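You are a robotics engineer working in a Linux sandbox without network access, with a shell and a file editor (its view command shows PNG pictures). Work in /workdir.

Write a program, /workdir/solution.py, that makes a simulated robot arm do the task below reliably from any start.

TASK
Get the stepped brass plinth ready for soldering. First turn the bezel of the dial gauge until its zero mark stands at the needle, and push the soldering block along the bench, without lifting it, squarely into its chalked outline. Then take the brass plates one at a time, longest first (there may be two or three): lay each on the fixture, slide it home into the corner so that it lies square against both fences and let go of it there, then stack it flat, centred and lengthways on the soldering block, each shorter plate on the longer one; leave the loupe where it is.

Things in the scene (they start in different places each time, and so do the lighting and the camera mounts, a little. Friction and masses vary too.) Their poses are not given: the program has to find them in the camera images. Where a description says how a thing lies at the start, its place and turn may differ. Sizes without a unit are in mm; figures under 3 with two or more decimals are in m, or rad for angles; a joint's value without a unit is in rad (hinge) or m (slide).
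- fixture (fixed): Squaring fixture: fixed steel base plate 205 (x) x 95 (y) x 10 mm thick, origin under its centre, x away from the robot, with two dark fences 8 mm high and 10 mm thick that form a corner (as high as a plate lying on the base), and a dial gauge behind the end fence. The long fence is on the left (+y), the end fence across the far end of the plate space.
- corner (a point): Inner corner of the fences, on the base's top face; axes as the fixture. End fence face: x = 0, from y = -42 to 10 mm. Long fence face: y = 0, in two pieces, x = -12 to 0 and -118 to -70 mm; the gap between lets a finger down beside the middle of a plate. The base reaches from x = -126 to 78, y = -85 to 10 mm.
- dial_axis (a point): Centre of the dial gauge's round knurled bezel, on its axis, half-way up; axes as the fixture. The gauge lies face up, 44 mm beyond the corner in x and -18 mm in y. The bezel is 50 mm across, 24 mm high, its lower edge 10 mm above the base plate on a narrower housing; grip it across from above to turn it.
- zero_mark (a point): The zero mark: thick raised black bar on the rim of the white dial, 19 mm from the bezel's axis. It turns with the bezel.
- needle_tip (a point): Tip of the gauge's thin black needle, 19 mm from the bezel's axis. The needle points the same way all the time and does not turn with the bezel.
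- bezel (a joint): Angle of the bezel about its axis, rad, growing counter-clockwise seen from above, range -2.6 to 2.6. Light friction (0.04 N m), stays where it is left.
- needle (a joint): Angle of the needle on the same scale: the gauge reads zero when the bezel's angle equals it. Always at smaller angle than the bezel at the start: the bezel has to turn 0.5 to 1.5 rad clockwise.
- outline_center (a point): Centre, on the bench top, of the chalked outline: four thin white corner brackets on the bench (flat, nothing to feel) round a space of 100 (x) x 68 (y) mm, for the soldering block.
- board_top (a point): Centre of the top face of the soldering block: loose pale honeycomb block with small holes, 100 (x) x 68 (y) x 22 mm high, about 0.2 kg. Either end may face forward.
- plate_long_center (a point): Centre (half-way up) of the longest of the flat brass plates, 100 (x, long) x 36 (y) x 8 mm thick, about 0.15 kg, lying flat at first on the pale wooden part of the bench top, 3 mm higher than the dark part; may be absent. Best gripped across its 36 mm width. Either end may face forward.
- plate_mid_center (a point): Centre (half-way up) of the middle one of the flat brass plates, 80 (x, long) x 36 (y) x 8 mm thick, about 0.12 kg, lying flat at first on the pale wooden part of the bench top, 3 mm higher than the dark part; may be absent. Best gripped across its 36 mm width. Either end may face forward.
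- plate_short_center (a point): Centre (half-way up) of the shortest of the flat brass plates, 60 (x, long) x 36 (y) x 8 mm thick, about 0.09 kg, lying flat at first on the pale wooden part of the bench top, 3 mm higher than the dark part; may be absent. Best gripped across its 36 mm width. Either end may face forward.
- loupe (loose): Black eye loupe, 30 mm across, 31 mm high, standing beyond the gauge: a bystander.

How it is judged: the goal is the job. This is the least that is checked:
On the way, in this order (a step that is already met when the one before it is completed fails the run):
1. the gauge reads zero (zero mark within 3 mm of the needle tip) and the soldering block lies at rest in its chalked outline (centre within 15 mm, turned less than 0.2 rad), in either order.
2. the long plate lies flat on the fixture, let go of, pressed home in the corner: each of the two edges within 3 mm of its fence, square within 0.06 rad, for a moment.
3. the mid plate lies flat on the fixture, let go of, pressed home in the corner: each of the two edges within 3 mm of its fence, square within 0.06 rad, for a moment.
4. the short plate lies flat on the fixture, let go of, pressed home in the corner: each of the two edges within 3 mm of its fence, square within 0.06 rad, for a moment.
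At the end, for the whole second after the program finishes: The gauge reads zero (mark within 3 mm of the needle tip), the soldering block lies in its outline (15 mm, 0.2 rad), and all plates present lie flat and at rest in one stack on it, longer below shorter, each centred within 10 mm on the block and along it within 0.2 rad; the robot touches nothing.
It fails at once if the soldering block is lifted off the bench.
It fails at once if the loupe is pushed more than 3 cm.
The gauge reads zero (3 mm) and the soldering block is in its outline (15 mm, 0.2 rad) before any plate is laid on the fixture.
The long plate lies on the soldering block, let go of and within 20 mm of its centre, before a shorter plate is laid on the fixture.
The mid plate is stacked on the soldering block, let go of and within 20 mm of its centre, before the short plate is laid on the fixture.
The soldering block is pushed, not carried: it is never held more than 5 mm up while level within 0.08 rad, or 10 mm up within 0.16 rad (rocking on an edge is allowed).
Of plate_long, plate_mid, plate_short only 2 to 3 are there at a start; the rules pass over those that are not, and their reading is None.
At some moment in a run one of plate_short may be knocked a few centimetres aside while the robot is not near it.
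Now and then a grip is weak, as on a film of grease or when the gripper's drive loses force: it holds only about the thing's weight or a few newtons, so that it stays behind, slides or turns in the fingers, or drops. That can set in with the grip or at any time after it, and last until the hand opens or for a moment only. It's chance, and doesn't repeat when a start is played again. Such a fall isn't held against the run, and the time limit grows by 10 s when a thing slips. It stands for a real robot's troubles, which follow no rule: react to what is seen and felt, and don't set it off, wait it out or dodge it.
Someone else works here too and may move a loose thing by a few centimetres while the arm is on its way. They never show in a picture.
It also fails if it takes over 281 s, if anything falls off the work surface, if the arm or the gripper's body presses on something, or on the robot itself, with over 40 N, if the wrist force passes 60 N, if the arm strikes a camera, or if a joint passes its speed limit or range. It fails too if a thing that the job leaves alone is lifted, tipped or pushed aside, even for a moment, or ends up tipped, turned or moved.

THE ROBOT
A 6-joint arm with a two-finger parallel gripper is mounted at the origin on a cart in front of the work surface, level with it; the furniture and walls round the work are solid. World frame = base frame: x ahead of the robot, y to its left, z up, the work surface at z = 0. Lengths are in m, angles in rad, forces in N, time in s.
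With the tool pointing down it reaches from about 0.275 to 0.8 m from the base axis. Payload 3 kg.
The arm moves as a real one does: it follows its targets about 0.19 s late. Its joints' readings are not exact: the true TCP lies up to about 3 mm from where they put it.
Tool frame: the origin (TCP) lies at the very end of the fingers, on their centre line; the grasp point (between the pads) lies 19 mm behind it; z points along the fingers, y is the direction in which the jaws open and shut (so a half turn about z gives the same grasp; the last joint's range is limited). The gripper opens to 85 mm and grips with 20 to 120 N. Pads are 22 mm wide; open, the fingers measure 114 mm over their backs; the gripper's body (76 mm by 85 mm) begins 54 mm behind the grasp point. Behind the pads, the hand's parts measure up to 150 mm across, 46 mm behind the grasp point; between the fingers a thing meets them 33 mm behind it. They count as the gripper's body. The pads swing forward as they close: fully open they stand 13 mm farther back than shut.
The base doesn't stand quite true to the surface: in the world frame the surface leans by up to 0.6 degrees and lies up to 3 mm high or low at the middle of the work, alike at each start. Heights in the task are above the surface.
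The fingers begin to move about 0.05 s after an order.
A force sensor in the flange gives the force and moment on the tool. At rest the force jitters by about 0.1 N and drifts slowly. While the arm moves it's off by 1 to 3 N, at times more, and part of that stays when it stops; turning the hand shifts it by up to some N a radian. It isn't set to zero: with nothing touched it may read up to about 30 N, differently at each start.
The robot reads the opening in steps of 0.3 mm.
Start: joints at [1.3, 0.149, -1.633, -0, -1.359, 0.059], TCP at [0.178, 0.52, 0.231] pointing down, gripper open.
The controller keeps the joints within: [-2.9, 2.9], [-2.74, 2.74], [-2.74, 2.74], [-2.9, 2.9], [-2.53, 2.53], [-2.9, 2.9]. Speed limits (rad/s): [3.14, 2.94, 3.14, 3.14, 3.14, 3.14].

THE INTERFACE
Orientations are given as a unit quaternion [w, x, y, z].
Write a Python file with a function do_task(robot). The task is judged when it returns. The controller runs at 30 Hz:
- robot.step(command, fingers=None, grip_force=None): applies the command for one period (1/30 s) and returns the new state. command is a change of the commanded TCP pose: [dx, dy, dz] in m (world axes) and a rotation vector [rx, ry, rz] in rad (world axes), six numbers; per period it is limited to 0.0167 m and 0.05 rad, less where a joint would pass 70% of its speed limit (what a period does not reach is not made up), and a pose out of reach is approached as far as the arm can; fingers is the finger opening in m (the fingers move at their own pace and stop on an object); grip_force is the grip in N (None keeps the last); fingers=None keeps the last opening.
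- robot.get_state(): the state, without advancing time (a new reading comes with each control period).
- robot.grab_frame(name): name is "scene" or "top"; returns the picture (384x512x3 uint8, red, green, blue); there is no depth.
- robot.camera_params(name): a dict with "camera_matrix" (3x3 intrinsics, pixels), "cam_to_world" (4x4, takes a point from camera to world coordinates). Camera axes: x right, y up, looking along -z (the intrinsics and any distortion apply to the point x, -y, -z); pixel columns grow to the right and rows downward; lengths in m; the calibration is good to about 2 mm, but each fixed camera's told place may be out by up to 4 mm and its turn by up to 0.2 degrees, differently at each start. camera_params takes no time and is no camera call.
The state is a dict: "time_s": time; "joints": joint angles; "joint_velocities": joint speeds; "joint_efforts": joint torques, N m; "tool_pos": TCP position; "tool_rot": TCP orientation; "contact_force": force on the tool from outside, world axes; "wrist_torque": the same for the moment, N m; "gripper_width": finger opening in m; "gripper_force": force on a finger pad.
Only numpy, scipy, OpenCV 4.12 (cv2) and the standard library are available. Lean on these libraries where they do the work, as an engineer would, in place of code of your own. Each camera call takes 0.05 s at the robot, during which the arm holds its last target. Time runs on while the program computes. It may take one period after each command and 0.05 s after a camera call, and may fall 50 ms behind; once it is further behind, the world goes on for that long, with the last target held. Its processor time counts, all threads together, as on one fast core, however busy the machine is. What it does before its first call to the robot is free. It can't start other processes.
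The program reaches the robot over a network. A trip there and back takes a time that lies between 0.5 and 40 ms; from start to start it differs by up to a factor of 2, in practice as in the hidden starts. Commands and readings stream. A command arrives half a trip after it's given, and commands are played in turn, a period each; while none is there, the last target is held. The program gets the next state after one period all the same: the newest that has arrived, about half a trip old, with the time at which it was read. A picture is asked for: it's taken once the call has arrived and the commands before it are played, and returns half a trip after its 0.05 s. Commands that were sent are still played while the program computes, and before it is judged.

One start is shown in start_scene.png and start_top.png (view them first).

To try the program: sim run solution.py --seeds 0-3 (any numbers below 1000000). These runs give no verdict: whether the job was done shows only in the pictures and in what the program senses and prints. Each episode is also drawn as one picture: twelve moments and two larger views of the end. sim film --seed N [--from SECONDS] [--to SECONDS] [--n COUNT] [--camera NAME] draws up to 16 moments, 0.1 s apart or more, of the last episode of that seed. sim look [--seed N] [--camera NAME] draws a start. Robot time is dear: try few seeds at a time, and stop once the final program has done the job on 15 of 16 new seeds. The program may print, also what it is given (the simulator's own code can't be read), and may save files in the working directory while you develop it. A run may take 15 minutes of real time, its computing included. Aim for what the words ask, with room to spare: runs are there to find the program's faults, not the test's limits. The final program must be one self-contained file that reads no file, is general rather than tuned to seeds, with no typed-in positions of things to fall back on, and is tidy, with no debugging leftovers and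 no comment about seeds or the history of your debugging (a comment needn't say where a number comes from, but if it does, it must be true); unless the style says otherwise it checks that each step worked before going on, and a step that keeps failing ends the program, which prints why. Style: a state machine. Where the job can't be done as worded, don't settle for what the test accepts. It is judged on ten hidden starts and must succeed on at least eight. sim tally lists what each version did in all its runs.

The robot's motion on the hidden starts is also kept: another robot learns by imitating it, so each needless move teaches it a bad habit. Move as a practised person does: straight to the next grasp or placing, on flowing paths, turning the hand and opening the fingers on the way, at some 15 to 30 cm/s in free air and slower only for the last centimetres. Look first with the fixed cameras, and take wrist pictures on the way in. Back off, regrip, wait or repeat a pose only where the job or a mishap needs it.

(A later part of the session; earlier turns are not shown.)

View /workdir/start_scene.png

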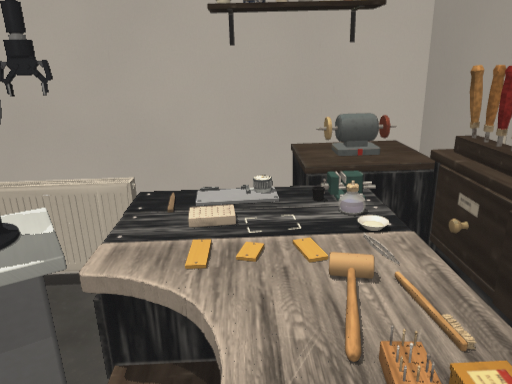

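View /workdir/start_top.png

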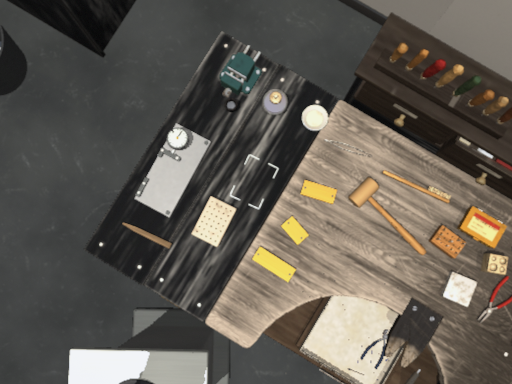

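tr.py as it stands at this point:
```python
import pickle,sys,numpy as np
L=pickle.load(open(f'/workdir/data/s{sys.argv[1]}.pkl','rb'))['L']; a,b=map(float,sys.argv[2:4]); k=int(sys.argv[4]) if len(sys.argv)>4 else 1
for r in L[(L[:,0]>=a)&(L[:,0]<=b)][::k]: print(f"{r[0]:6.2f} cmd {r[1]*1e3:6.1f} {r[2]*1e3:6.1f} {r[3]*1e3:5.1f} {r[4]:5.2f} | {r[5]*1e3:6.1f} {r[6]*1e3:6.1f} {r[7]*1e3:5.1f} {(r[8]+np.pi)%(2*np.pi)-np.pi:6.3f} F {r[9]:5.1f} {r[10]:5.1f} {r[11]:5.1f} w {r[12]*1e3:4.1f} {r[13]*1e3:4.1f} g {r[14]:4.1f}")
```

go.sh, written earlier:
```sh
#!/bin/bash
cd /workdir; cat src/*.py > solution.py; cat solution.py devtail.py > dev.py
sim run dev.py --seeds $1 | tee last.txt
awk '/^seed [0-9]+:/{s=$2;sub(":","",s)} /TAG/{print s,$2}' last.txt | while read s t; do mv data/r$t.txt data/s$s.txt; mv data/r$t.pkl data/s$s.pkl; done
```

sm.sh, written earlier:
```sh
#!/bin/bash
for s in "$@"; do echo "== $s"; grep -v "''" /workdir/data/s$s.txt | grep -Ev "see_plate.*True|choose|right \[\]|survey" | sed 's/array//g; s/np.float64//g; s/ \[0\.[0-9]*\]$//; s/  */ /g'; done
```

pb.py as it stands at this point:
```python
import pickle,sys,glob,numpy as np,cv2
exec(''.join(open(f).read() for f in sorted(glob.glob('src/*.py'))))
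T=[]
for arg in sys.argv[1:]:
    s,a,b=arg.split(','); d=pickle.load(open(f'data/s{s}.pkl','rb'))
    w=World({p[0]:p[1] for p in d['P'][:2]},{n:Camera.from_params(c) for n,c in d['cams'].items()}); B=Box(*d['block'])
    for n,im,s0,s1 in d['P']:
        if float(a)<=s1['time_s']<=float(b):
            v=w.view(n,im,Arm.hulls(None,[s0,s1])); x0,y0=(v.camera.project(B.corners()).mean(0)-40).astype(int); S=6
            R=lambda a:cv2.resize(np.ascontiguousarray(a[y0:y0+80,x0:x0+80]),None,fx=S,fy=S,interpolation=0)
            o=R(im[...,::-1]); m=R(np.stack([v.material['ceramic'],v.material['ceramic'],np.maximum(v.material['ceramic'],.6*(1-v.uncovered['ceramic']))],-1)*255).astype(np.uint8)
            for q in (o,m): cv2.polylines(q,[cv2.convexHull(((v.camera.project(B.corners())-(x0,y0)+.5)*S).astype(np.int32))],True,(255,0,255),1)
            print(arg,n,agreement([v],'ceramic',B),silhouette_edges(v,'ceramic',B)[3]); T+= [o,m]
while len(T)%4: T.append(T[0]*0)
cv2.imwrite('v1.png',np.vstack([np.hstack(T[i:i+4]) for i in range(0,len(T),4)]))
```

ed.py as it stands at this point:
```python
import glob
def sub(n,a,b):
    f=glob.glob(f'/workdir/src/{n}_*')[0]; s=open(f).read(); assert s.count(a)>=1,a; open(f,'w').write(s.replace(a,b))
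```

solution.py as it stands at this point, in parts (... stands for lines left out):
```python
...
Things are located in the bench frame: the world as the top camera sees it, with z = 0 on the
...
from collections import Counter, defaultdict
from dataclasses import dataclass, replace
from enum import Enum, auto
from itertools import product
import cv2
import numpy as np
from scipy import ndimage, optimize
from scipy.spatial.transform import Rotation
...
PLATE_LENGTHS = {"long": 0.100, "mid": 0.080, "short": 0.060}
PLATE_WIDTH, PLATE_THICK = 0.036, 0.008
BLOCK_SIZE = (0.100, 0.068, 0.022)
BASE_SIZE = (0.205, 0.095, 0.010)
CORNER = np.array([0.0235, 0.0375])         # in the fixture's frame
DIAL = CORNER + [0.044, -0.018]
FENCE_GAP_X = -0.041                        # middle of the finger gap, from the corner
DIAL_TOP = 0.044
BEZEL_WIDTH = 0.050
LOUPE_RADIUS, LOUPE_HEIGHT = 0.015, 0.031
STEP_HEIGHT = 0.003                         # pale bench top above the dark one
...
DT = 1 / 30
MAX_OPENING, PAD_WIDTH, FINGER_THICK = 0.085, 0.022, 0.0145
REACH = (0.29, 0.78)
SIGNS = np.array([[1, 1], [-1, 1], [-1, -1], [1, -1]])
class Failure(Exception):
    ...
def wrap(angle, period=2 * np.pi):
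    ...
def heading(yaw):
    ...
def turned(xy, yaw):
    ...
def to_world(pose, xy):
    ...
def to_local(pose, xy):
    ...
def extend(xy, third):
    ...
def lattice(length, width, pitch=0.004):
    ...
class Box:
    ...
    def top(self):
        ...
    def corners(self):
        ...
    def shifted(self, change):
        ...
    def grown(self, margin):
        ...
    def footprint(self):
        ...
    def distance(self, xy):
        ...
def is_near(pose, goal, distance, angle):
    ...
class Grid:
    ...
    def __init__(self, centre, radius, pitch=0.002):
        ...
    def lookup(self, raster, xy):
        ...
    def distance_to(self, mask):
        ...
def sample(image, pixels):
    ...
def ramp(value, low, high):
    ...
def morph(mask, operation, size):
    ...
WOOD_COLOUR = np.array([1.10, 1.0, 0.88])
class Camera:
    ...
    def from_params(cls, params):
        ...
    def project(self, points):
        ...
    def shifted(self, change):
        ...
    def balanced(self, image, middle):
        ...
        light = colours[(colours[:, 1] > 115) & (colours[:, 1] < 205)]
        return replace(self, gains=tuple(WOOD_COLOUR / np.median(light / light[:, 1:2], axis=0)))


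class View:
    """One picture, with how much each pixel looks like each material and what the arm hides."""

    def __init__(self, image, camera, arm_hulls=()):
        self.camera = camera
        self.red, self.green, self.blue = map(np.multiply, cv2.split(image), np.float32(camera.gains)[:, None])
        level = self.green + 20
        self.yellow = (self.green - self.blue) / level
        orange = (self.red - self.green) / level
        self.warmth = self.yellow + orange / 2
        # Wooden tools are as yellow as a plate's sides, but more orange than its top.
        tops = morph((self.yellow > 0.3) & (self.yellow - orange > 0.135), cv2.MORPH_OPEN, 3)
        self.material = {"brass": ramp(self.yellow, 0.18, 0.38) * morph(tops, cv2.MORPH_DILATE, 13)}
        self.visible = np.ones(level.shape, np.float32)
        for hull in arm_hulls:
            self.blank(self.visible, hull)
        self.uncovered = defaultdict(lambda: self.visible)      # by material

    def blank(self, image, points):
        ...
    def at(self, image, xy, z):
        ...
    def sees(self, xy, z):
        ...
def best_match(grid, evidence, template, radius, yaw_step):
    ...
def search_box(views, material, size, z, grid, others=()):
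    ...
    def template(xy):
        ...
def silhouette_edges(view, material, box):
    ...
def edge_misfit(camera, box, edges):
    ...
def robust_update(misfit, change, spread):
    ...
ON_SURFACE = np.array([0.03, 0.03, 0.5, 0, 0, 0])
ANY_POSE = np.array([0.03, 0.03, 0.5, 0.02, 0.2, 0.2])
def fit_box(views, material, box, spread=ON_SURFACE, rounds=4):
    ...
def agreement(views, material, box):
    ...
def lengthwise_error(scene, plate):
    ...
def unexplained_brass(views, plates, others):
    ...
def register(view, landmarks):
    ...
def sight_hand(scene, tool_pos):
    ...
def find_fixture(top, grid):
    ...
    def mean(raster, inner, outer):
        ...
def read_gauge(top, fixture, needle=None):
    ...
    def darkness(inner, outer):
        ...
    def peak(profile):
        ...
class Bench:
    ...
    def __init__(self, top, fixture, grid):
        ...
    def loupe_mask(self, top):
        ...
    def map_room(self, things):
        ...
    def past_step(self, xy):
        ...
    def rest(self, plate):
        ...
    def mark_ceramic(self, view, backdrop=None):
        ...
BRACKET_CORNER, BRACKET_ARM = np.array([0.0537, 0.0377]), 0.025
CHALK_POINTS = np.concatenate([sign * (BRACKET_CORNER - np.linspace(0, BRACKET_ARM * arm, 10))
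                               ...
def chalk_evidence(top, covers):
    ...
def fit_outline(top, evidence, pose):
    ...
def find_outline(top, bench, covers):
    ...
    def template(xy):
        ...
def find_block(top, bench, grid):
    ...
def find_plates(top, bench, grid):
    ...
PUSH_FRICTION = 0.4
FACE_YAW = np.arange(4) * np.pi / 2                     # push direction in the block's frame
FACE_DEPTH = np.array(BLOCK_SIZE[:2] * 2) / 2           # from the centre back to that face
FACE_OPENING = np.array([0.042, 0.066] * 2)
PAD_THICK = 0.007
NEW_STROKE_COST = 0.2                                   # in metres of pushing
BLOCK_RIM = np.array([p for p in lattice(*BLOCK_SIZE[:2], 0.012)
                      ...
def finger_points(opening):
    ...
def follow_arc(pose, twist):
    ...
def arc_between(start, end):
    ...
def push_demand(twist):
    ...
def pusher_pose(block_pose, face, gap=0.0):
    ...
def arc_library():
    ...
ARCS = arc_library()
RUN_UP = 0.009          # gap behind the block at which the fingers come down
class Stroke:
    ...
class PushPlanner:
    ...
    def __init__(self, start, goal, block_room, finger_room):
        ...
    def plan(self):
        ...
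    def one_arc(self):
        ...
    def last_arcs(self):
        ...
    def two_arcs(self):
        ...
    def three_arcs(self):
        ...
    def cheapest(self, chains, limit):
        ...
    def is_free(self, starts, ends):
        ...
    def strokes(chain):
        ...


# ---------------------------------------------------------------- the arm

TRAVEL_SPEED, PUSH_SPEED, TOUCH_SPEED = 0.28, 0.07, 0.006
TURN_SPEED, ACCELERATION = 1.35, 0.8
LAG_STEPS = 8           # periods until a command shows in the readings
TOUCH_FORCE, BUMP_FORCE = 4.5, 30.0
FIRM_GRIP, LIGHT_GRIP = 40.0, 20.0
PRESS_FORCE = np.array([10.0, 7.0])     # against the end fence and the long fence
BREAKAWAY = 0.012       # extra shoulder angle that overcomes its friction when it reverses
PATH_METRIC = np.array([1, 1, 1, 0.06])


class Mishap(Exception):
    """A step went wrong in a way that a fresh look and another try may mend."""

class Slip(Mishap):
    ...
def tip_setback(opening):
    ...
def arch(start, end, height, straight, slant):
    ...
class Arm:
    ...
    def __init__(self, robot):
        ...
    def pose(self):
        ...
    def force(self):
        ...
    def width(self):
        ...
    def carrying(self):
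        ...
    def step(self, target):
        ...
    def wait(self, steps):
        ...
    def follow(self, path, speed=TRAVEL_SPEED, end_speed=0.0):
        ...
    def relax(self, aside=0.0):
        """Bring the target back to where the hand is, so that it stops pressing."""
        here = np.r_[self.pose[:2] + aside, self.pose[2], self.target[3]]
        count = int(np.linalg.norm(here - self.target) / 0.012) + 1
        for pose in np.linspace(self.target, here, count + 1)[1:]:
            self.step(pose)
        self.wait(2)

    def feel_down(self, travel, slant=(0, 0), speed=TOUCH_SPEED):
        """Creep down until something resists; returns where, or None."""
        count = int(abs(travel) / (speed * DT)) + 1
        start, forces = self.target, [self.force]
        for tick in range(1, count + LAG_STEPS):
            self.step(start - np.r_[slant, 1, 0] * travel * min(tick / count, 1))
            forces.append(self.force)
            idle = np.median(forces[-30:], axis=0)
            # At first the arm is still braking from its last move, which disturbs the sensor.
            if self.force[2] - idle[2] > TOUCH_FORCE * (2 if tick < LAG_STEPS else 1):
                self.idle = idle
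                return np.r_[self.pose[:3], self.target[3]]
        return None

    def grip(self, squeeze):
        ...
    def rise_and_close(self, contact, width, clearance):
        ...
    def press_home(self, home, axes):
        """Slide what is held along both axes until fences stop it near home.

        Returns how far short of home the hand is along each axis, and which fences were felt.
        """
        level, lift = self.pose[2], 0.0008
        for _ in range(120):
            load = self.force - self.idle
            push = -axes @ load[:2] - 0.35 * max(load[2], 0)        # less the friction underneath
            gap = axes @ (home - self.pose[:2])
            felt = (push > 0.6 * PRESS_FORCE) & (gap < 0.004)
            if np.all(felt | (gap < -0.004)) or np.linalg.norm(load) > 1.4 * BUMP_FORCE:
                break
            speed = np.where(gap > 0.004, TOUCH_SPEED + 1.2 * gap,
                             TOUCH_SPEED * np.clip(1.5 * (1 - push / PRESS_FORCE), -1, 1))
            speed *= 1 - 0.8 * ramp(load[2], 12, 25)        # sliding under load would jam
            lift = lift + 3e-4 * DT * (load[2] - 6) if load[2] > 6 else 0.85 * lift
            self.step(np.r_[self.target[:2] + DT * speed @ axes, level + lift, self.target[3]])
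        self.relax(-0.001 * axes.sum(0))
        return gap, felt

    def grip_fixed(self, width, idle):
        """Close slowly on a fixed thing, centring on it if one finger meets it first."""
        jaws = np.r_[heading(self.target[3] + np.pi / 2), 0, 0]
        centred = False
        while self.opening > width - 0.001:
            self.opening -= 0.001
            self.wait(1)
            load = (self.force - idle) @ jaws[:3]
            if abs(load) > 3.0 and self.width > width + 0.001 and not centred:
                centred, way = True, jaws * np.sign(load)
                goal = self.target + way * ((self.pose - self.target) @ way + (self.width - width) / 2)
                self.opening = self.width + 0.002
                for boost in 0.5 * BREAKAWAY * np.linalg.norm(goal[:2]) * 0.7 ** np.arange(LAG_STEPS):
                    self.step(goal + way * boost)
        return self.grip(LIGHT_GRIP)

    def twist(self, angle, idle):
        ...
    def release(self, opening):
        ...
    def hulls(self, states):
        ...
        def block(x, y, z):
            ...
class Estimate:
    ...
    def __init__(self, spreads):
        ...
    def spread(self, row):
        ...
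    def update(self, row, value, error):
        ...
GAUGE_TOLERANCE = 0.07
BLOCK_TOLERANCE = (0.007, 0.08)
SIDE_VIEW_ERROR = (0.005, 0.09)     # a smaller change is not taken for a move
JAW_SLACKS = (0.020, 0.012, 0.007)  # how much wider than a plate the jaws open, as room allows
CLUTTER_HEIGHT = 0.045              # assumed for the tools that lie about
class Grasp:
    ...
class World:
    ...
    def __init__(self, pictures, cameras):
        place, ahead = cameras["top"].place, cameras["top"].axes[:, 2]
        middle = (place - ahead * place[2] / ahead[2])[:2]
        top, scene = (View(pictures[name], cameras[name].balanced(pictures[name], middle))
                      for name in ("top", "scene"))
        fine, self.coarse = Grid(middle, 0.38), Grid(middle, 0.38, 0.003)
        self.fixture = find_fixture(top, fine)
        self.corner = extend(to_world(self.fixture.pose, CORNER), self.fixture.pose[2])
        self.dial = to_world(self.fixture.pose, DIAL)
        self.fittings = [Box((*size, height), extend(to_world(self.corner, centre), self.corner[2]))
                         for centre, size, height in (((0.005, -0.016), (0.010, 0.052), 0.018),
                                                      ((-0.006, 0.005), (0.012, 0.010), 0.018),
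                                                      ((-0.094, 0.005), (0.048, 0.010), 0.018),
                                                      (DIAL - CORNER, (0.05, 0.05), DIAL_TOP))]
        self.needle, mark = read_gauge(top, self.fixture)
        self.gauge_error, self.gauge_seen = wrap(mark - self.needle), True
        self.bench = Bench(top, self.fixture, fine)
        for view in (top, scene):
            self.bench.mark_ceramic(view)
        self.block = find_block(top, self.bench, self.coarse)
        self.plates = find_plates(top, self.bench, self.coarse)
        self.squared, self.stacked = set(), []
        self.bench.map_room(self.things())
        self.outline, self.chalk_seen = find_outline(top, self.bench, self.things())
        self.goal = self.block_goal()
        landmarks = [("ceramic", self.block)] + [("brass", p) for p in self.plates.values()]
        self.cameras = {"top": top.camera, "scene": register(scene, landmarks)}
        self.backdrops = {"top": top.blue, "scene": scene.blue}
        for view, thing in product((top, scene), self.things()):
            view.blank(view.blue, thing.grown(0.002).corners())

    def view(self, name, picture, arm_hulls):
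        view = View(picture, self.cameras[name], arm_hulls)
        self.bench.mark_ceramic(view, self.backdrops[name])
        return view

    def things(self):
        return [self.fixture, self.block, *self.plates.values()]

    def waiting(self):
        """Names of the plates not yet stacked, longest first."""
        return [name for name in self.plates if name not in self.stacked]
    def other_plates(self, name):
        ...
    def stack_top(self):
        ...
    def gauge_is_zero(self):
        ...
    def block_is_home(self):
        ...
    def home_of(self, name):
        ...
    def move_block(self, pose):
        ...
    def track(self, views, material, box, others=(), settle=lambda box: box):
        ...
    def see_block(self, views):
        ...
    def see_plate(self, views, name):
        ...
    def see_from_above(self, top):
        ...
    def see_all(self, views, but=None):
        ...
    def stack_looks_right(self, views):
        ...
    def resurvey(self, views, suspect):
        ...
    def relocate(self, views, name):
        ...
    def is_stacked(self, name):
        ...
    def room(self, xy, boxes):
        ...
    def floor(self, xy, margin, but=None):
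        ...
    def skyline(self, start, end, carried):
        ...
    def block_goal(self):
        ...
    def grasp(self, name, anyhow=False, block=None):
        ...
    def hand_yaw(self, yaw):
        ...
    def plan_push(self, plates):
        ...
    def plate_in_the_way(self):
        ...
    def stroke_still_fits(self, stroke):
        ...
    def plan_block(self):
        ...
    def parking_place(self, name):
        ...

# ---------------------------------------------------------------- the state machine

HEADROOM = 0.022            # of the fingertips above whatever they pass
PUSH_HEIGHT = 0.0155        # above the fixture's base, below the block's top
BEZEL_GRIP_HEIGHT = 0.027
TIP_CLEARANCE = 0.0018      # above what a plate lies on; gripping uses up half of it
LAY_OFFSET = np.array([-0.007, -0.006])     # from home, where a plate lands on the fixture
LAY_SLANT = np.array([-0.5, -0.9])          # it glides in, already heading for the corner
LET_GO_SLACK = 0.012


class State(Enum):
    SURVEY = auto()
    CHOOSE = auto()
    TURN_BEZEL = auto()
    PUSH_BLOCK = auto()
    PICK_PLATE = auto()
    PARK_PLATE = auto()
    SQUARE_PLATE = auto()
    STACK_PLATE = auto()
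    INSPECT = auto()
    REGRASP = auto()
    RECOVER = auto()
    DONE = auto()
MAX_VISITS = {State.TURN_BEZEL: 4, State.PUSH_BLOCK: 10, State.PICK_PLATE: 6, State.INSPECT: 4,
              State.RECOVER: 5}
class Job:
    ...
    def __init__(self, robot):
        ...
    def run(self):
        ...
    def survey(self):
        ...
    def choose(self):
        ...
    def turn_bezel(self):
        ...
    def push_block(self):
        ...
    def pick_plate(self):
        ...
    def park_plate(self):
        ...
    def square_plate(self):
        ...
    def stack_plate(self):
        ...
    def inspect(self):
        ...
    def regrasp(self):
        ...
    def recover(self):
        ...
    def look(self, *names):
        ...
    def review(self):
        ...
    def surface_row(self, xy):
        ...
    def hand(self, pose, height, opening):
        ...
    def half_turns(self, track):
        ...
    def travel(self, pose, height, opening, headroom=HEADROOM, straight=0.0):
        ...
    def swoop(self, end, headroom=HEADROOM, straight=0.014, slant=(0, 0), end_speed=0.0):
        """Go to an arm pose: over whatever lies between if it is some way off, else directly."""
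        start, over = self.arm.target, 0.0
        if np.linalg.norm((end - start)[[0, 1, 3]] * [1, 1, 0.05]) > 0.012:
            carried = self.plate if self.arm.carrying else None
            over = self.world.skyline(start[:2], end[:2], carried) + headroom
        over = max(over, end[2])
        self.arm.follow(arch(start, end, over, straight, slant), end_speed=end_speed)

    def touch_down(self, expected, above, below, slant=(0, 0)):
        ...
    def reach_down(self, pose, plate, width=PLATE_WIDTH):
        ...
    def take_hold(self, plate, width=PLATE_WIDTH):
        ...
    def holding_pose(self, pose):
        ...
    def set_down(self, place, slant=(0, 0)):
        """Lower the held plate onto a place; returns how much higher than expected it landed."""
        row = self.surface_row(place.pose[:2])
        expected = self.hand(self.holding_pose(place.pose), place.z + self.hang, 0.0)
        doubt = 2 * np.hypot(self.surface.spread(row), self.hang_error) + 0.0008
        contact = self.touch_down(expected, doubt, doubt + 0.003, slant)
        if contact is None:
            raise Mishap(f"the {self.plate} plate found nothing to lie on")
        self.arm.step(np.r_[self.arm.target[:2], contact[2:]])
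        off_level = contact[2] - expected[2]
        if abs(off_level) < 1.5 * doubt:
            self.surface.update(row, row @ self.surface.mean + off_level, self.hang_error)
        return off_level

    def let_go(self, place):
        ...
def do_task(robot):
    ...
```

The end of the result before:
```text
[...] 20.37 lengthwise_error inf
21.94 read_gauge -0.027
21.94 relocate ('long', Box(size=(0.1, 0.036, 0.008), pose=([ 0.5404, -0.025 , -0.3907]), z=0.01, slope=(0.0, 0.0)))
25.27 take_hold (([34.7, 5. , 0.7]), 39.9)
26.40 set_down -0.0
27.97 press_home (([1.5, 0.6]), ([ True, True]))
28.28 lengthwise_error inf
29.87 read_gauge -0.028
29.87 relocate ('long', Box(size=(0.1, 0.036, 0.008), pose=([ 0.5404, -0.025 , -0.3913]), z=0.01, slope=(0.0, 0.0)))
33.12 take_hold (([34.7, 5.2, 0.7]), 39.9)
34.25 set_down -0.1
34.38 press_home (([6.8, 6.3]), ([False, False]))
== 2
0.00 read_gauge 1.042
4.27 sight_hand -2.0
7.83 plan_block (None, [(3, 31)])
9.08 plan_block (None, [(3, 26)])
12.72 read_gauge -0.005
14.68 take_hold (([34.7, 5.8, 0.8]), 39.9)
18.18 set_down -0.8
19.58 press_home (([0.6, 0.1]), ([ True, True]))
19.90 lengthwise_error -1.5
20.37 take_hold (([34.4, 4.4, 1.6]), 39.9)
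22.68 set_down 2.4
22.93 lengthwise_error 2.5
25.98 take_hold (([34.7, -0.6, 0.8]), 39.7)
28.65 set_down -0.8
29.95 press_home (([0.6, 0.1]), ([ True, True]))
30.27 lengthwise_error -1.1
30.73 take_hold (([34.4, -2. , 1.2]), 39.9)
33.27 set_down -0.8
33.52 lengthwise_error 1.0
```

```bash
cd /workdir; python3 tr.py 0 51.5 52.8 2; echo; python3 tr.py 0 32.8 35 3;echo; python3 tr.py 2 22.3 22.9 1; cat > pc.py <<'E'
import pickle,sys,glob,numpy as np,cv2
exec(''.join(open(f).read() for f in sorted(glob.glob('src/*.py'))))
T=[]
for arg in sys.argv[1:]:
    s,t,nm=arg.split(','); d=pickle.load(open(f'data/s{s}.pkl','rb'))
    w=World({p[0]:p[1] for p in d['P'][:2]},{n:Camera.from_params(c) for n,c in d['cams'].items()}); B=w.home_of(nm)
    n,im,s0,s1=min([p for p in d['P'] if p[0]=='scene'],key=lambda p:abs(p[3]['time_s']-float(t)))
    v=w.view(n,im,Arm.hulls(None,[s0,s1])); x0,y0=(v.camera.project(B.corners()).mean(0)-(40,15)).astype(int); S=10
    R=lambda a:cv2.resize(np.ascontiguousarray(a[y0:y0+30,x0:x0+80]),None,fx=S,fy=S,interpolation=0)
    o=R(im[...,::-1]); m=R(np.stack([v.material['brass']]*3,-1)*255).astype(np.uint8)
    for q in (o,m):
        for b in (B,w.fixture): cv2.polylines(q,[cv2.convexHull(((v.camera.project(b.corners())-(x0,y0)+.5)*S).astype(np.int32))],True,(255,0,255),1)
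    print(arg,lengthwise_error(v,B)); T.append(np.hstack([o,m]))
cv2.imwrite('v1.png',np.vstack(T))
E
python3 pc.py 0,46.67,mid 0,72.59,short 1,20.37,long 1,21.94,long 0,35.32,long
```

View /workdir/v1.png

```text
 51.50 cmd  563.8  -56.9  12.3 -0.66 |  562.9  -56.6  12.0 -0.656 F   9.0  -7.3 -10.6 w 24.8 34.7 g 39.9
 51.57 cmd  563.8  -56.9  12.8 -0.66 |  562.9  -56.6  12.0 -0.656 F   9.2  -7.1 -11.1 w  0.0 34.7 g 39.9
 51.63 cmd  561.8  -57.3  13.7 -0.66 |  562.9  -56.6  12.0 -0.656 F   9.5  -6.9 -11.0 w  0.0 34.7 g 39.9
 51.70 cmd  558.5  -58.0  13.7 -0.67 |  562.9  -56.6  12.0 -0.656 F   8.9  -7.7 -11.1 w  0.0 34.7 g 39.9
 51.77 cmd  556.2  -58.5  13.7 -0.67 |  563.3  -56.7  13.1 -0.656 F   7.1  -9.1 -11.9 w  0.0 34.7 g 40.1
 51.83 cmd  555.0  -58.8  13.7 -0.67 |  562.7  -57.2  14.6 -0.658 F   9.8  -8.3 -10.5 w  0.0 34.7 g 40.3
 51.90 cmd  554.8  -58.8  13.5 -0.67 |  560.2  -57.7  15.2 -0.662 F   8.7  -8.0 -11.0 w  0.0 34.7 g 40.3
 51.97 cmd  555.1  -58.6  13.1 -0.67 |  557.3  -58.1  15.2 -0.666 F   8.6  -7.9 -11.2 w  0.0 34.7 g 40.3
 52.03 cmd  555.5  -58.5  12.8 -0.67 |  555.3  -58.3  14.9 -0.668 F   9.0  -8.2 -10.8 w  0.0 34.7 g 40.3
 52.10 cmd  555.9  -58.3  12.4 -0.67 |  554.7  -58.4  14.6 -0.670 F   9.4  -8.1 -11.3 w  0.0 34.7 g 40.3
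 52.17 cmd  556.2  -58.2  12.0 -0.67 |  555.4  -58.4  14.5 -0.671 F   9.5  -8.4 -11.3 w  0.0 34.7 g 40.3
 52.23 cmd  556.6  -58.0  11.6 -0.67 |  555.7  -58.4  14.5 -0.672 F   9.2  -7.9 -11.3 w  0.0 34.7 g 40.3
 52.30 cmd  557.0  -57.9  11.2 -0.67 |  556.0  -58.4  14.5 -0.672 F   9.3  -8.7 -11.5 w  0.0 34.7 g 40.3
 52.37 cmd  557.4  -57.7  10.8 -0.67 |  556.2  -58.4  14.5 -0.673 F   9.1  -8.4 -11.9 w  0.0 34.7 g 40.3
 52.43 cmd  557.7  -57.6  10.4 -0.67 |  556.5  -58.4  14.5 -0.673 F   8.7  -8.3 -11.1 w  0.0 34.7 g 40.3
 52.50 cmd  558.1  -57.4  10.0 -0.67 |  556.3  -58.4  13.8 -0.673 F   9.6  -8.6 -10.8 w  0.0 34.7 g 40.3
 52.57 cmd  558.5  -57.3   9.6 -0.67 |  555.8  -58.4  12.3 -0.674 F   9.5  -8.4 -10.4 w  0.0 34.7 g 40.3
 52.63 cmd  558.7  -57.2  11.9 -0.67 |  555.8  -58.5  11.8 -0.674 F  -9.9  -0.5  23.8 w  0.0 34.7 g 43.8
 52.70 cmd  558.9  -57.2  13.2 -0.67 |  555.8  -58.5  11.8 -0.674 F -10.6  -0.2  25.3 w  0.0 34.7 g 44.0
 52.77 cmd  554.4  -58.6  11.8 -0.67 |  555.8  -58.4  11.9 -0.674 F  -7.0  -0.8  14.6 w  0.0 34.7 g 42.9

 32.82 cmd  555.2  -54.9  11.3 -0.67 |  554.0  -55.3  13.2 -0.672 F   8.7  -8.3  -9.9 w  0.0 34.7 g 40.0
 32.92 cmd  555.7  -54.7  10.7 -0.67 |  554.6  -55.1  12.6 -0.672 F   8.3  -8.3 -10.3 w  0.0 34.7 g 40.0
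 33.02 cmd  556.3  -54.5  10.1 -0.67 |  555.1  -54.9  12.1 -0.672 F   1.1  -8.7   1.9 w  0.0 34.7 g 41.2
 33.12 cmd  556.7  -54.5  13.1 -0.67 |  555.2  -54.9  12.0 -0.672 F  -9.9  -8.7  16.5 w  0.0 34.7 g 42.7
 33.22 cmd  557.7  -54.7  13.2 -0.67 |  556.3  -54.7  12.4 -0.672 F   9.5  -7.9 -10.0 w  0.0 34.7 g 40.0
 33.32 cmd  559.0  -54.9  12.8 -0.67 |  557.7  -54.5  13.2 -0.672 F   9.7  -8.1 -10.2 w  0.0 34.7 g 40.0
 33.42 cmd  559.9  -55.0  12.5 -0.67 |  559.1  -54.5  13.5 -0.672 F   9.3  -8.1 -10.5 w  0.0 34.7 g 40.0
 33.52 cmd  560.8  -54.9  12.3 -0.67 |  560.4  -54.6  13.3 -0.672 F   8.8  -7.7 -11.1 w  0.0 34.7 g 40.0
 33.62 cmd  561.6  -54.8  12.2 -0.67 |  560.9  -54.4  13.0 -0.672 F   9.2  -7.7 -11.4 w  0.0 34.7 g 40.0
 33.72 cmd  562.5  -54.7  12.1 -0.67 |  561.0  -54.3  12.7 -0.672 F   7.5  -9.4  -9.2 w  0.0 35.6 g 10.4
 33.82 cmd  563.2  -54.7  12.1 -0.67 |  561.2  -54.4  12.5 -0.672 F   5.1 -13.0  -8.4 w  0.0 35.6 g  9.9
 33.92 cmd  563.7  -55.0  12.0 -0.67 |  561.3  -54.4  12.2 -0.672 F   2.4 -16.3  -7.7 w  0.0 35.6 g  9.9
 34.02 cmd  563.9  -55.7  12.0 -0.67 |  561.4  -54.5  11.9 -0.673 F   0.7 -17.8  -8.1 w  0.0 35.6 g  9.9
 34.12 cmd  564.0  -56.6  12.0 -0.67 |  561.5  -54.5  11.7 -0.673 F   0.1 -19.2  -8.1 w  0.0 35.6 g  9.9
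 34.22 cmd  564.1  -57.4  12.0 -0.67 |  561.6  -54.5  11.6 -0.673 F  -1.4 -19.5  -6.9 w  0.0 34.7 g 42.6
 34.32 cmd  564.2  -58.3  12.0 -0.67 |  561.6  -54.5  11.7 -0.673 F  -2.2 -19.5  -5.7 w  0.0 34.7 g 42.8
 34.42 cmd  564.3  -59.1  12.0 -0.67 |  561.6  -54.5  11.6 -0.672 F  -3.4 -19.5  -4.3 w  0.0 34.7 g 42.9
 34.52 cmd  564.4  -60.0  12.0 -0.67 |  561.6  -54.5  11.6 -0.670 F  -3.7 -19.1  -3.3 w  0.0 34.7 g 42.9
 34.62 cmd  564.5  -60.8  12.1 -0.67 |  561.6  -54.6  11.6 -0.669 F  -4.5 -14.3  -2.5 w  0.0 34.7 g 43.0
 34.72 cmd  564.7  -61.2  12.1 -0.67 |  561.7  -54.8  11.5 -0.669 F  -1.4 -10.0  -6.0 w  0.0 34.7 g 42.6
 34.82 cmd  565.1  -61.4  12.1 -0.67 |  562.0  -55.1  11.5 -0.668 F   0.8  -9.4  -8.4 w  0.0 34.7 g 42.5
 34.92 cmd  560.8  -55.5  11.5 -0.67 |  562.3  -55.4  11.5 -0.668 F  -3.6  -6.1  -4.1 w  0.0 34.7 g 42.9

 22.32 cmd  556.2 -267.6  27.0 -0.49 |  558.0 -267.5  30.9 -0.486 F  -3.6  -2.9  -9.6 w  0.0 34.1 g 40.1
 22.35 cmd  556.2 -267.6  26.8 -0.49 |  558.1 -267.6  30.5 -0.486 F  -3.5  -3.0  -9.5 w  0.0 34.1 g 40.1
 22.38 cmd  556.2 -267.6  26.6 -0.49 |  558.2 -267.7  30.2 -0.486 F  -2.6  -3.2  -8.9 w  0.0 34.1 g 40.1
 22.42 cmd  556.2 -267.6  26.4 -0.49 |  558.3 -267.8  29.9 -0.486 F  -3.3  -3.4  -9.3 w  0.0 34.1 g 40.1
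 22.45 cmd  556.2 -267.6  26.2 -0.49 |  558.4 -267.8  29.7 -0.486 F  -3.7  -3.4  -9.3 w  0.0 34.1 g 40.1
 22.48 cmd  556.2 -267.6  26.0 -0.49 |  558.4 -267.9  29.5 -0.486 F  -3.6  -3.8  -9.8 w  0.0 34.1 g 40.1
 22.52 cmd  556.2 -267.6  25.8 -0.49 |  558.5 -267.9  29.4 -0.486 F  -3.5  -3.6  -9.7 w  0.0 34.1 g 40.1
 22.55 cmd  556.2 -267.6  25.6 -0.49 |  558.5 -267.9  29.2 -0.486 F  -3.5  -3.9  -9.9 w  0.0 34.1 g 40.1
 22.58 cmd  556.2 -267.6  25.4 -0.49 |  558.6 -267.9  29.0 -0.486 F  -3.3  -4.2  -9.3 w  0.0 34.1 g 40.1
 22.62 cmd  556.2 -267.6  25.2 -0.49 |  558.3 -267.9  28.6 -0.486 F  -3.3  -4.0  -9.2 w  0.0 34.1 g 40.1
 22.65 cmd  556.2 -267.6  25.0 -0.49 |  558.3 -267.9  28.4 -0.486 F  -3.2  -3.7   0.6 w  0.0 34.1 g 41.2
 22.68 cmd  556.2 -267.6  28.4 -0.49 |  558.3 -267.9  28.3 -0.486 F  -4.6  -2.8   1.8 w  0.0 34.1 g 41.5
 22.72 cmd  556.2 -267.6  28.4 -0.49 |  558.3 -267.9  28.3 -0.486 F  -3.8  -2.8   1.2 w 48.0 34.1 g 41.5
 22.75 cmd  556.2 -267.6  28.4 -0.49 |  558.3 -267.9  28.3 -0.486 F  -4.0  -3.0   1.6 w 48.0 34.1 g 41.5
 22.78 cmd  556.2 -267.6  28.4 -0.49 |  558.2 -267.8  28.1 -0.486 F  -4.9  -3.1  -8.2 w 48.0 36.5 g  0.0
 22.82 cmd  556.2 -267.6  28.4 -0.49 |  558.1 -267.8  28.1 -0.486 F  -3.5  -3.0  -6.9 w 48.0 41.1 g  0.0
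 22.85 cmd  556.2 -267.6  28.4 -0.49 |  557.9 -267.7  27.9 -0.486 F  -3.8  -3.1  -8.1 w 48.0 46.0 g  0.0
0,46.67,mid -0.004200000000000335
0,72.59,short inf
1,20.37,long inf
1,21.94,long -0.0008999999999980274
0,35.32,long -0.0012999999999980388
```

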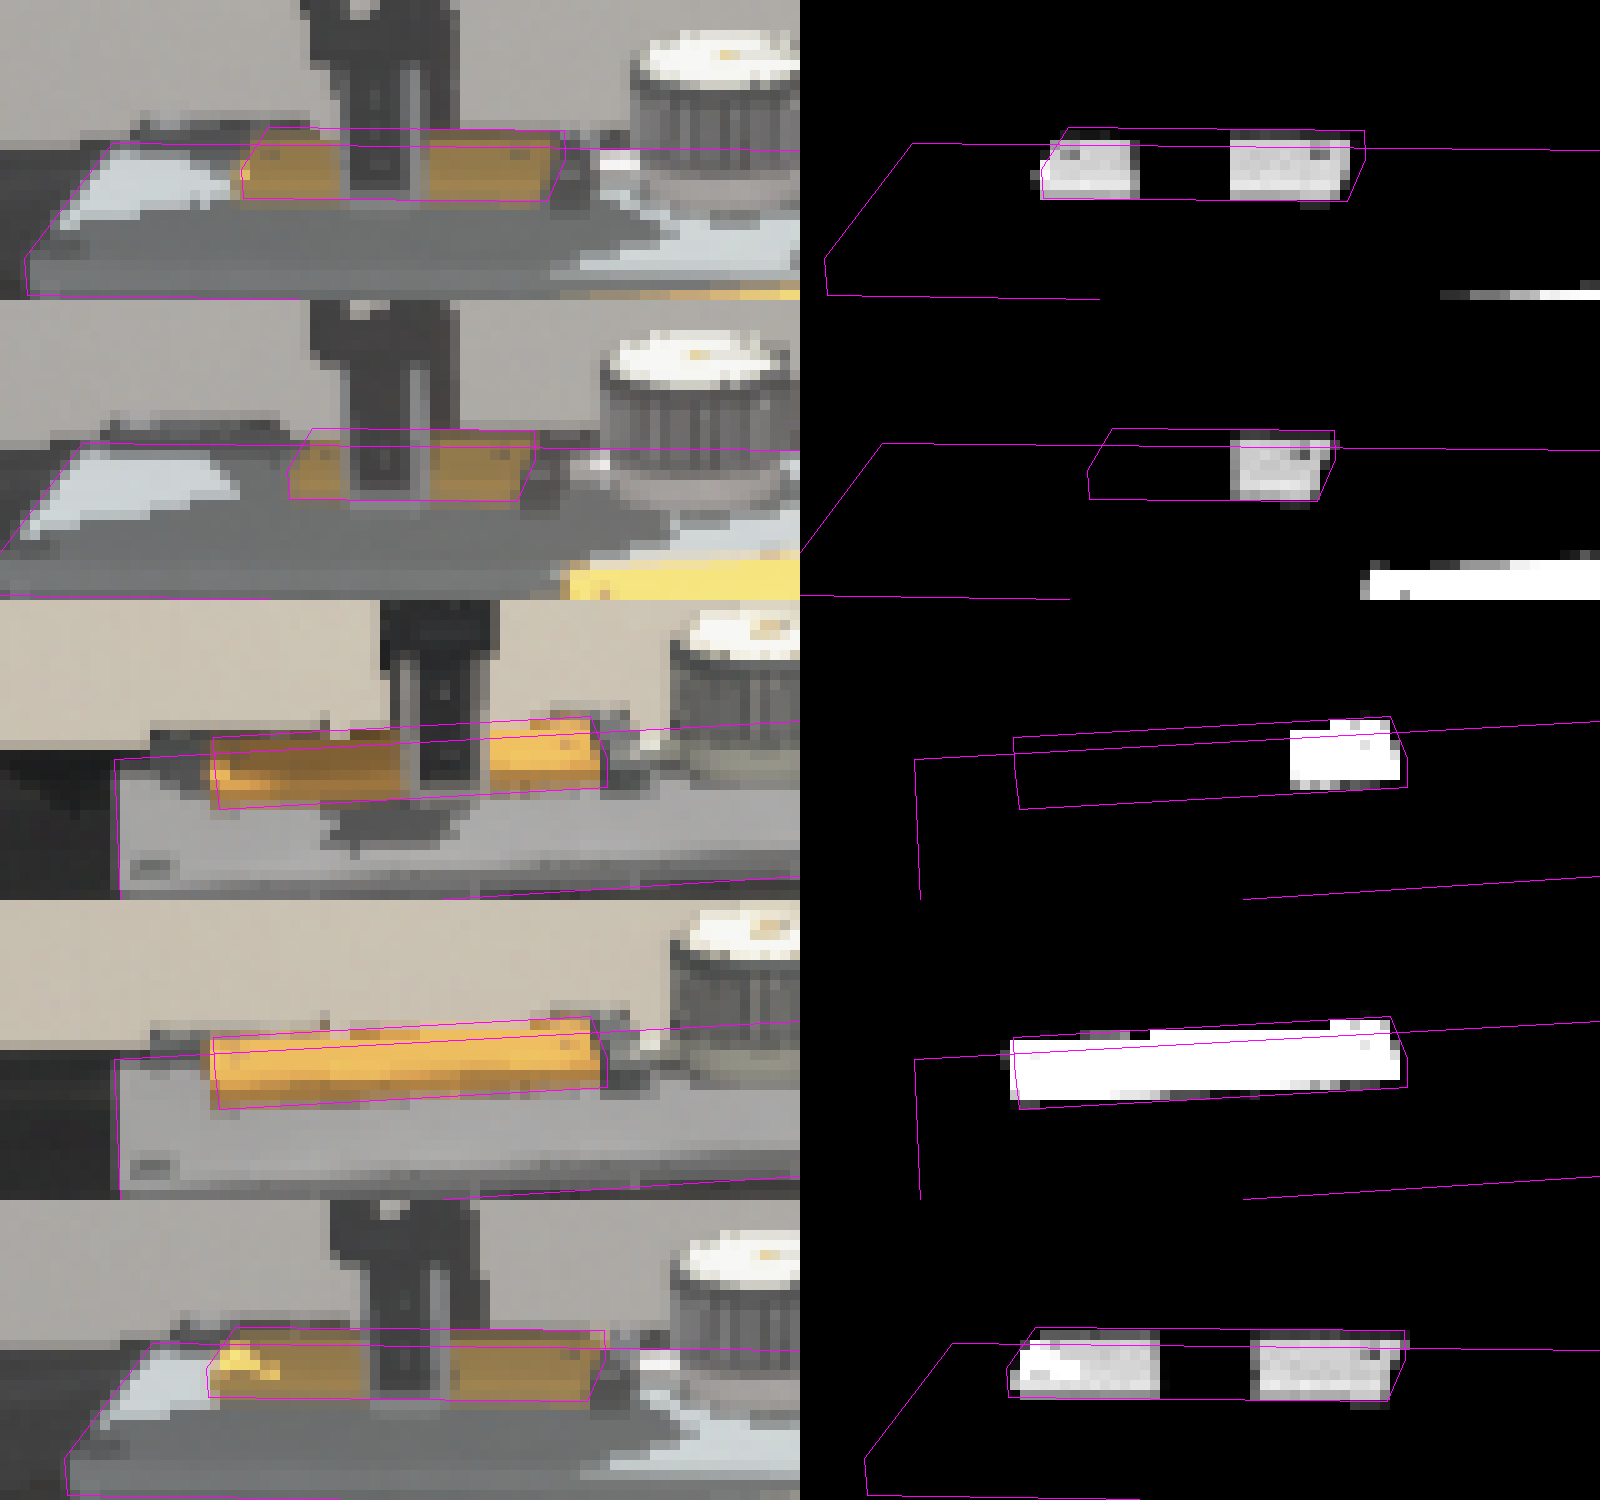

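```bash
cd /workdir; cat >> ed.py <<'E'
def cut(n,a,b,new):
    f=glob.glob(f'/workdir/src/{n}_*')[0]; s=open(f).read(); i=s.index(a); j=s.index(b,i); open(f,'w').write(s[:i]+new+s[j:])
E
python3 - <<'E'
from ed import *
cut(4,'        level, lift = self.pose[2]','    def grip_fixed','''        level, lift, felt = self.pose[2], 0.0008, np.zeros(2, bool)
        for _ in range(120):
            load = self.force - self.idle
            push, gap = -axes @ load[:2], axes @ (home - self.pose[:2])
            # A fence counts once it pushes back harder than rubbing on the rest could.
            rubbing = 0.8 * np.maximum(np.maximum(push[::-1], load[2]), 0)
            felt |= (push > rubbing + 3) & (gap < 0.004)
            if np.all(felt | (gap < -0.004)) or np.linalg.norm(push) > BUMP_FORCE:
                break
            speed = np.where(felt, np.clip(1 - push / PRESS_FORCE, -0.5, 0.5),
                             1 + gap.clip(0) / 0.008) * TOUCH_SPEED * (gap > -0.004)
            speed *= 1 - 0.8 * ramp(load[2], 12, 25)        # sliding under load would jam
            lift = lift + 3e-4 * DT * (load[2] - 8) if load[2] > 8 else 0.85 * lift
            self.step(np.r_[self.target[:2] + DT * speed @ axes, level + lift, self.target[3]])
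        self.relax(np.r_[-0.001 * axes.sum(0), level - self.pose[2]])
        return gap, felt

''')
sub(4,'np.r_[self.pose[:2] + aside, self.pose[2], self.target[3]]','np.r_[self.pose[:3] + aside, self.target[3]]')
sub(4,'PRESS_FORCE = np.array([10.0, 7.0])     # against the end fence and the long fence\n','')
sub(4,'TOUCH_FORCE, BUMP_FORCE = 4.5, 30.0','TOUCH_FORCE, PRESS_FORCE, BUMP_FORCE = 4.0, 5.0, 30.0')
sub(4,'count = int(abs(travel) / (speed * DT)) + 1','count = int(abs(travel) * np.linalg.norm([*slant, 1]) ** 0.5 / (speed * DT)) + 1')
sub(6,'[-0.007, -0.006]','[-0.0045, -0.007]'); sub(6,'[-0.5, -0.9]) ','[-0.7, -0.9])  ')
sub(6,'* [1, 1, 0.05]) > 0.012:','* [1, 1, 0.05]) > 0.012 or any(slant):')
sub(6,'abs(off_level) < 1.5 * doubt','-1.5 * doubt < off_level < 0.8 * doubt')
cut(2,'        # Wooden tools are','        self.visible =','''        # Where wooden tools lie, only a plate's top, which is less orange, tells it from them.
        tops = morph((self.yellow > 0.3) & (self.yellow - orange > 0.135), cv2.MORPH_OPEN, 3)
        doubtful = tools & ~morph(tops, cv2.MORPH_DILATE, 13 if tools is True else 3)
        self.material = {"brass": ramp(self.yellow, 0.16, 0.36) * ~doubtful}
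''')
sub(2,'camera, arm_hulls=()):','camera, arm_hulls=(), tools=True):')
cut(5,'        self.backdrops =','    def things','''        self.backdrops, self.tools = {}, {}
        for name, view in (("top", top), ("scene", scene)):
            for thing in self.things():
                view.blank(view.blue, thing.grown(0.002).corners())
                view.blank(view.yellow, thing.grown(0.002).corners())
            self.backdrops[name] = view.blue
            self.tools[name] = morph(morph(view.yellow > 0.2, cv2.MORPH_OPEN, 3), cv2.MORPH_DILATE, 3)

    def view(self, name, picture, arm_hulls):
        view = View(picture, self.cameras[name], arm_hulls, self.tools[name])
        self.bench.mark_ceramic(view, self.backdrops[name])
        return view

''')
E
python3 pc.py 0,46.67,mid 0,72.59,short 1,20.37,long 1,21.94,long 0,35.32,long;  ./go.sh 0,1,4,5; ./sm.sh 0 1 4 5 | grep -Ev "looks_right 0|see_block"
```

```text
0,46.67,mid -0.004100000000000336
0,72.59,short -0.0004000000000003029
1,20.37,long -0.0006999999999980216
1,21.94,long -0.001099999999998033
0,35.32,long -0.0007999999999980245
seed 0: ran (61.65 s, 0.77 s of it while the program computed)
  peaks (forces smoothed over 0.04 s; joint_speed as a share of its limit): {'wrist_N': 27.85, 'joint_speed': 0.36}
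  printed:
    DONE
    TAG 94481
seed 1: ran (49.14 s, 0.68 s of it while the program computed)
  peaks (forces smoothed over 0.04 s; joint_speed as a share of its limit): {'wrist_N': 26.37, 'joint_speed': 0.56}
  printed:
    DONE
    TAG 36376
seed 4: ran (47.63 s, 0.6 s of it while the program computed)
  peaks (forces smoothed over 0.04 s; joint_speed as a share of its limit): {'wrist_N': 25.74, 'joint_speed': 0.56}
  printed:
    DONE
    TAG 71031
seed 5: ran (52.47 s, 0.6 s of it while the program computed)
  peaks (forces smoothed over 0.04 s; joint_speed as a share of its limit): {'wrist_N': 21.82, 'joint_speed': 0.55}; upsets: ['plate_short knocked at 31.0 s']
  printed:
    SQUARE_PLATE: the plate slipped out of the fingers
    DONE
    TAG 13217
seed 0 drawn, picture: /workdir/pics/film_39_0.png
seed 1 drawn, picture: /workdir/pics/film_39_1.png
seed 4 drawn, picture: /workdir/pics/film_39_4.png
seed 5 drawn, picture: /workdir/pics/film_39_5.png
4 run
== 0
0.00 read_gauge 0.988
4.25 sight_hand -3.5
7.35 plan_block ('mid', None)
10.81 take_hold (([34.7, -0.2, 0.7]), 39.9)
13.31 set_down -0.7
13.56 plan_block ('short', None)
16.69 take_hold (([34.7, -0.1, 0.8]), 39.9)
18.86 set_down 2.0
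19.10 plan_block (None, [(0, 151)])
21.00 read_gauge -0.01
27.03 take_hold (([34.7, 5.3, 1.1]), 39.9)
30.43 set_down -2.2
31.23 press_home (([0.8, 1.1]), ([ True, True]))
31.56 lengthwise_error -1.1
32.02 take_hold (([34.4, 3.9, 1.5]), 40.0)
34.44 set_down 0.3
34.69 lengthwise_error 1.5
38.21 take_hold (([34.7, -0.1, 1.2]), 39.9)
41.38 set_down -0.4
43.34 press_home (([-2.1, -0.7]), ([ True, True]))
43.67 lengthwise_error -0.4
44.13 take_hold (([34.4, 1.1, 1.8]), 39.9)
46.55 set_down -0.0
46.80 lengthwise_error 1.4
50.52 take_hold (([34.7, -2.5, 1. ]), 39.9)
53.68 set_down -0.0
56.18 press_home (([-2.5, -0.6]), ([ True, True]))
56.52 lengthwise_error -0.3
56.98 take_hold (([34.4, -0.9, 1.8]), 39.9)
59.37 set_down -0.1
59.62 lengthwise_error 1.5
== 1
0.00 read_gauge 1.066
4.09 sight_hand 5.5
7.29 plan_block (None, [(0, 145)])
8.91 read_gauge -0.029
15.57 take_hold (([34.7, 6.3, 0.7]), 39.8)
19.30 set_down -0.8
21.03 press_home (([-1.1, 0.6]), ([ True, True]))
21.34 lengthwise_error 1.8
21.81 take_hold (([34.4, 6.6, 1.5]), 40.0)
24.45 set_down -0.0
24.69 lengthwise_error -0.1
28.27 take_hold (([34.7, 0.3, 0.5]), 39.7)
31.27 set_down -0.0
32.53 press_home (([-1.1, 0.3]), ([ True, True]))
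32.85 lengthwise_error 1.3
33.32 take_hold (([34.4, 0.5, 1.4]), 40.1)
35.87 set_down -0.0
36.11 lengthwise_error 0.5
39.49 take_hold (([34.7, -2. , 0.8]), 39.9)
42.62 set_down -0.1
43.56 press_home (([1.5, 0.2]), ([ True, True]))
43.88 lengthwise_error 1.5
44.34 take_hold (([34.7, -4.6, 0.8]), 39.9)
46.88 set_down -0.5
47.12 lengthwise_error -0.2
== 4
0.00 read_gauge 0.854
4.18 sight_hand 3.7
7.55 plan_block (None, [(0, 35)])
12.01 read_gauge -0.013
13.97 take_hold (([34.7, 6.2, 0.8]), 39.9)
17.77 set_down -0.8
19.88 press_home (([-1.2, 0.5]), ([ True, True]))
20.19 lengthwise_error -1.5
20.66 take_hold (([34.4, 6.8, 1.7]), 40.1)
23.21 set_down -0.2
23.45 lengthwise_error 0.1
26.79 take_hold (([34.7, -0.3, 0.7]), 39.8)
29.96 set_down -0.0
31.12 press_home (([-0.1, 0.3]), ([ True, True]))
31.44 lengthwise_error -1.4
31.91 take_hold (([34.4, -1.1, 1.6]), 40.1)
34.39 set_down -0.1
34.63 lengthwise_error 0.3
38.08 take_hold (([34.7, -2.8, 0.6]), 39.5)
41.08 set_down 0.1
42.14 press_home (([0.4, 0.7]), ([ True, True]))
42.46 lengthwise_error -1.5
42.92 take_hold (([34.4, -4.1, 1.5]), 40.1)
45.38 set_down -0.1
45.62 lengthwise_error 0.1
== 5
0.00 read_gauge 1.194
4.12 sight_hand 1.0
7.85 plan_block (None, [(0, 137)])
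9.53 read_gauge -0.03
16.06 take_hold (([34.7, 5.7, 0.6]), 39.7)
19.73 set_down -0.9
20.36 press_home (([2.3, 2.9]), ([ True, True]))
20.68 lengthwise_error -1.4
21.14 take_hold (([34.4, 3.2, 1.4]), 40.1)
23.78 set_down 0.3
24.02 lengthwise_error 0.6
27.33 take_hold (([34.7, 0.4, 0.7]), 39.9)
29.95 take_hold (([34.7, 0.2, 0.7]), 39.9)
32.52 set_down 3.2
34.05 press_home (([-0.2, -1.1]), ([ True, True]))
34.37 lengthwise_error -1.9
36.03 take_hold (([34.7, -1.7, 0.7]), 39.9)
38.58 set_down -0.1
38.82 lengthwise_error 0.7
42.40 take_hold (([34.7, -2.1, 0.7]), 39.9)
45.67 set_down -0.1
46.90 press_home (([-0.3, -0.2]), ([ True, True]))
47.22 lengthwise_error 0.1
47.68 take_hold (([34.4, -2.9, 1.6]), 39.9)
50.19 set_down -0.2
50.44 lengthwise_error 0.4
```

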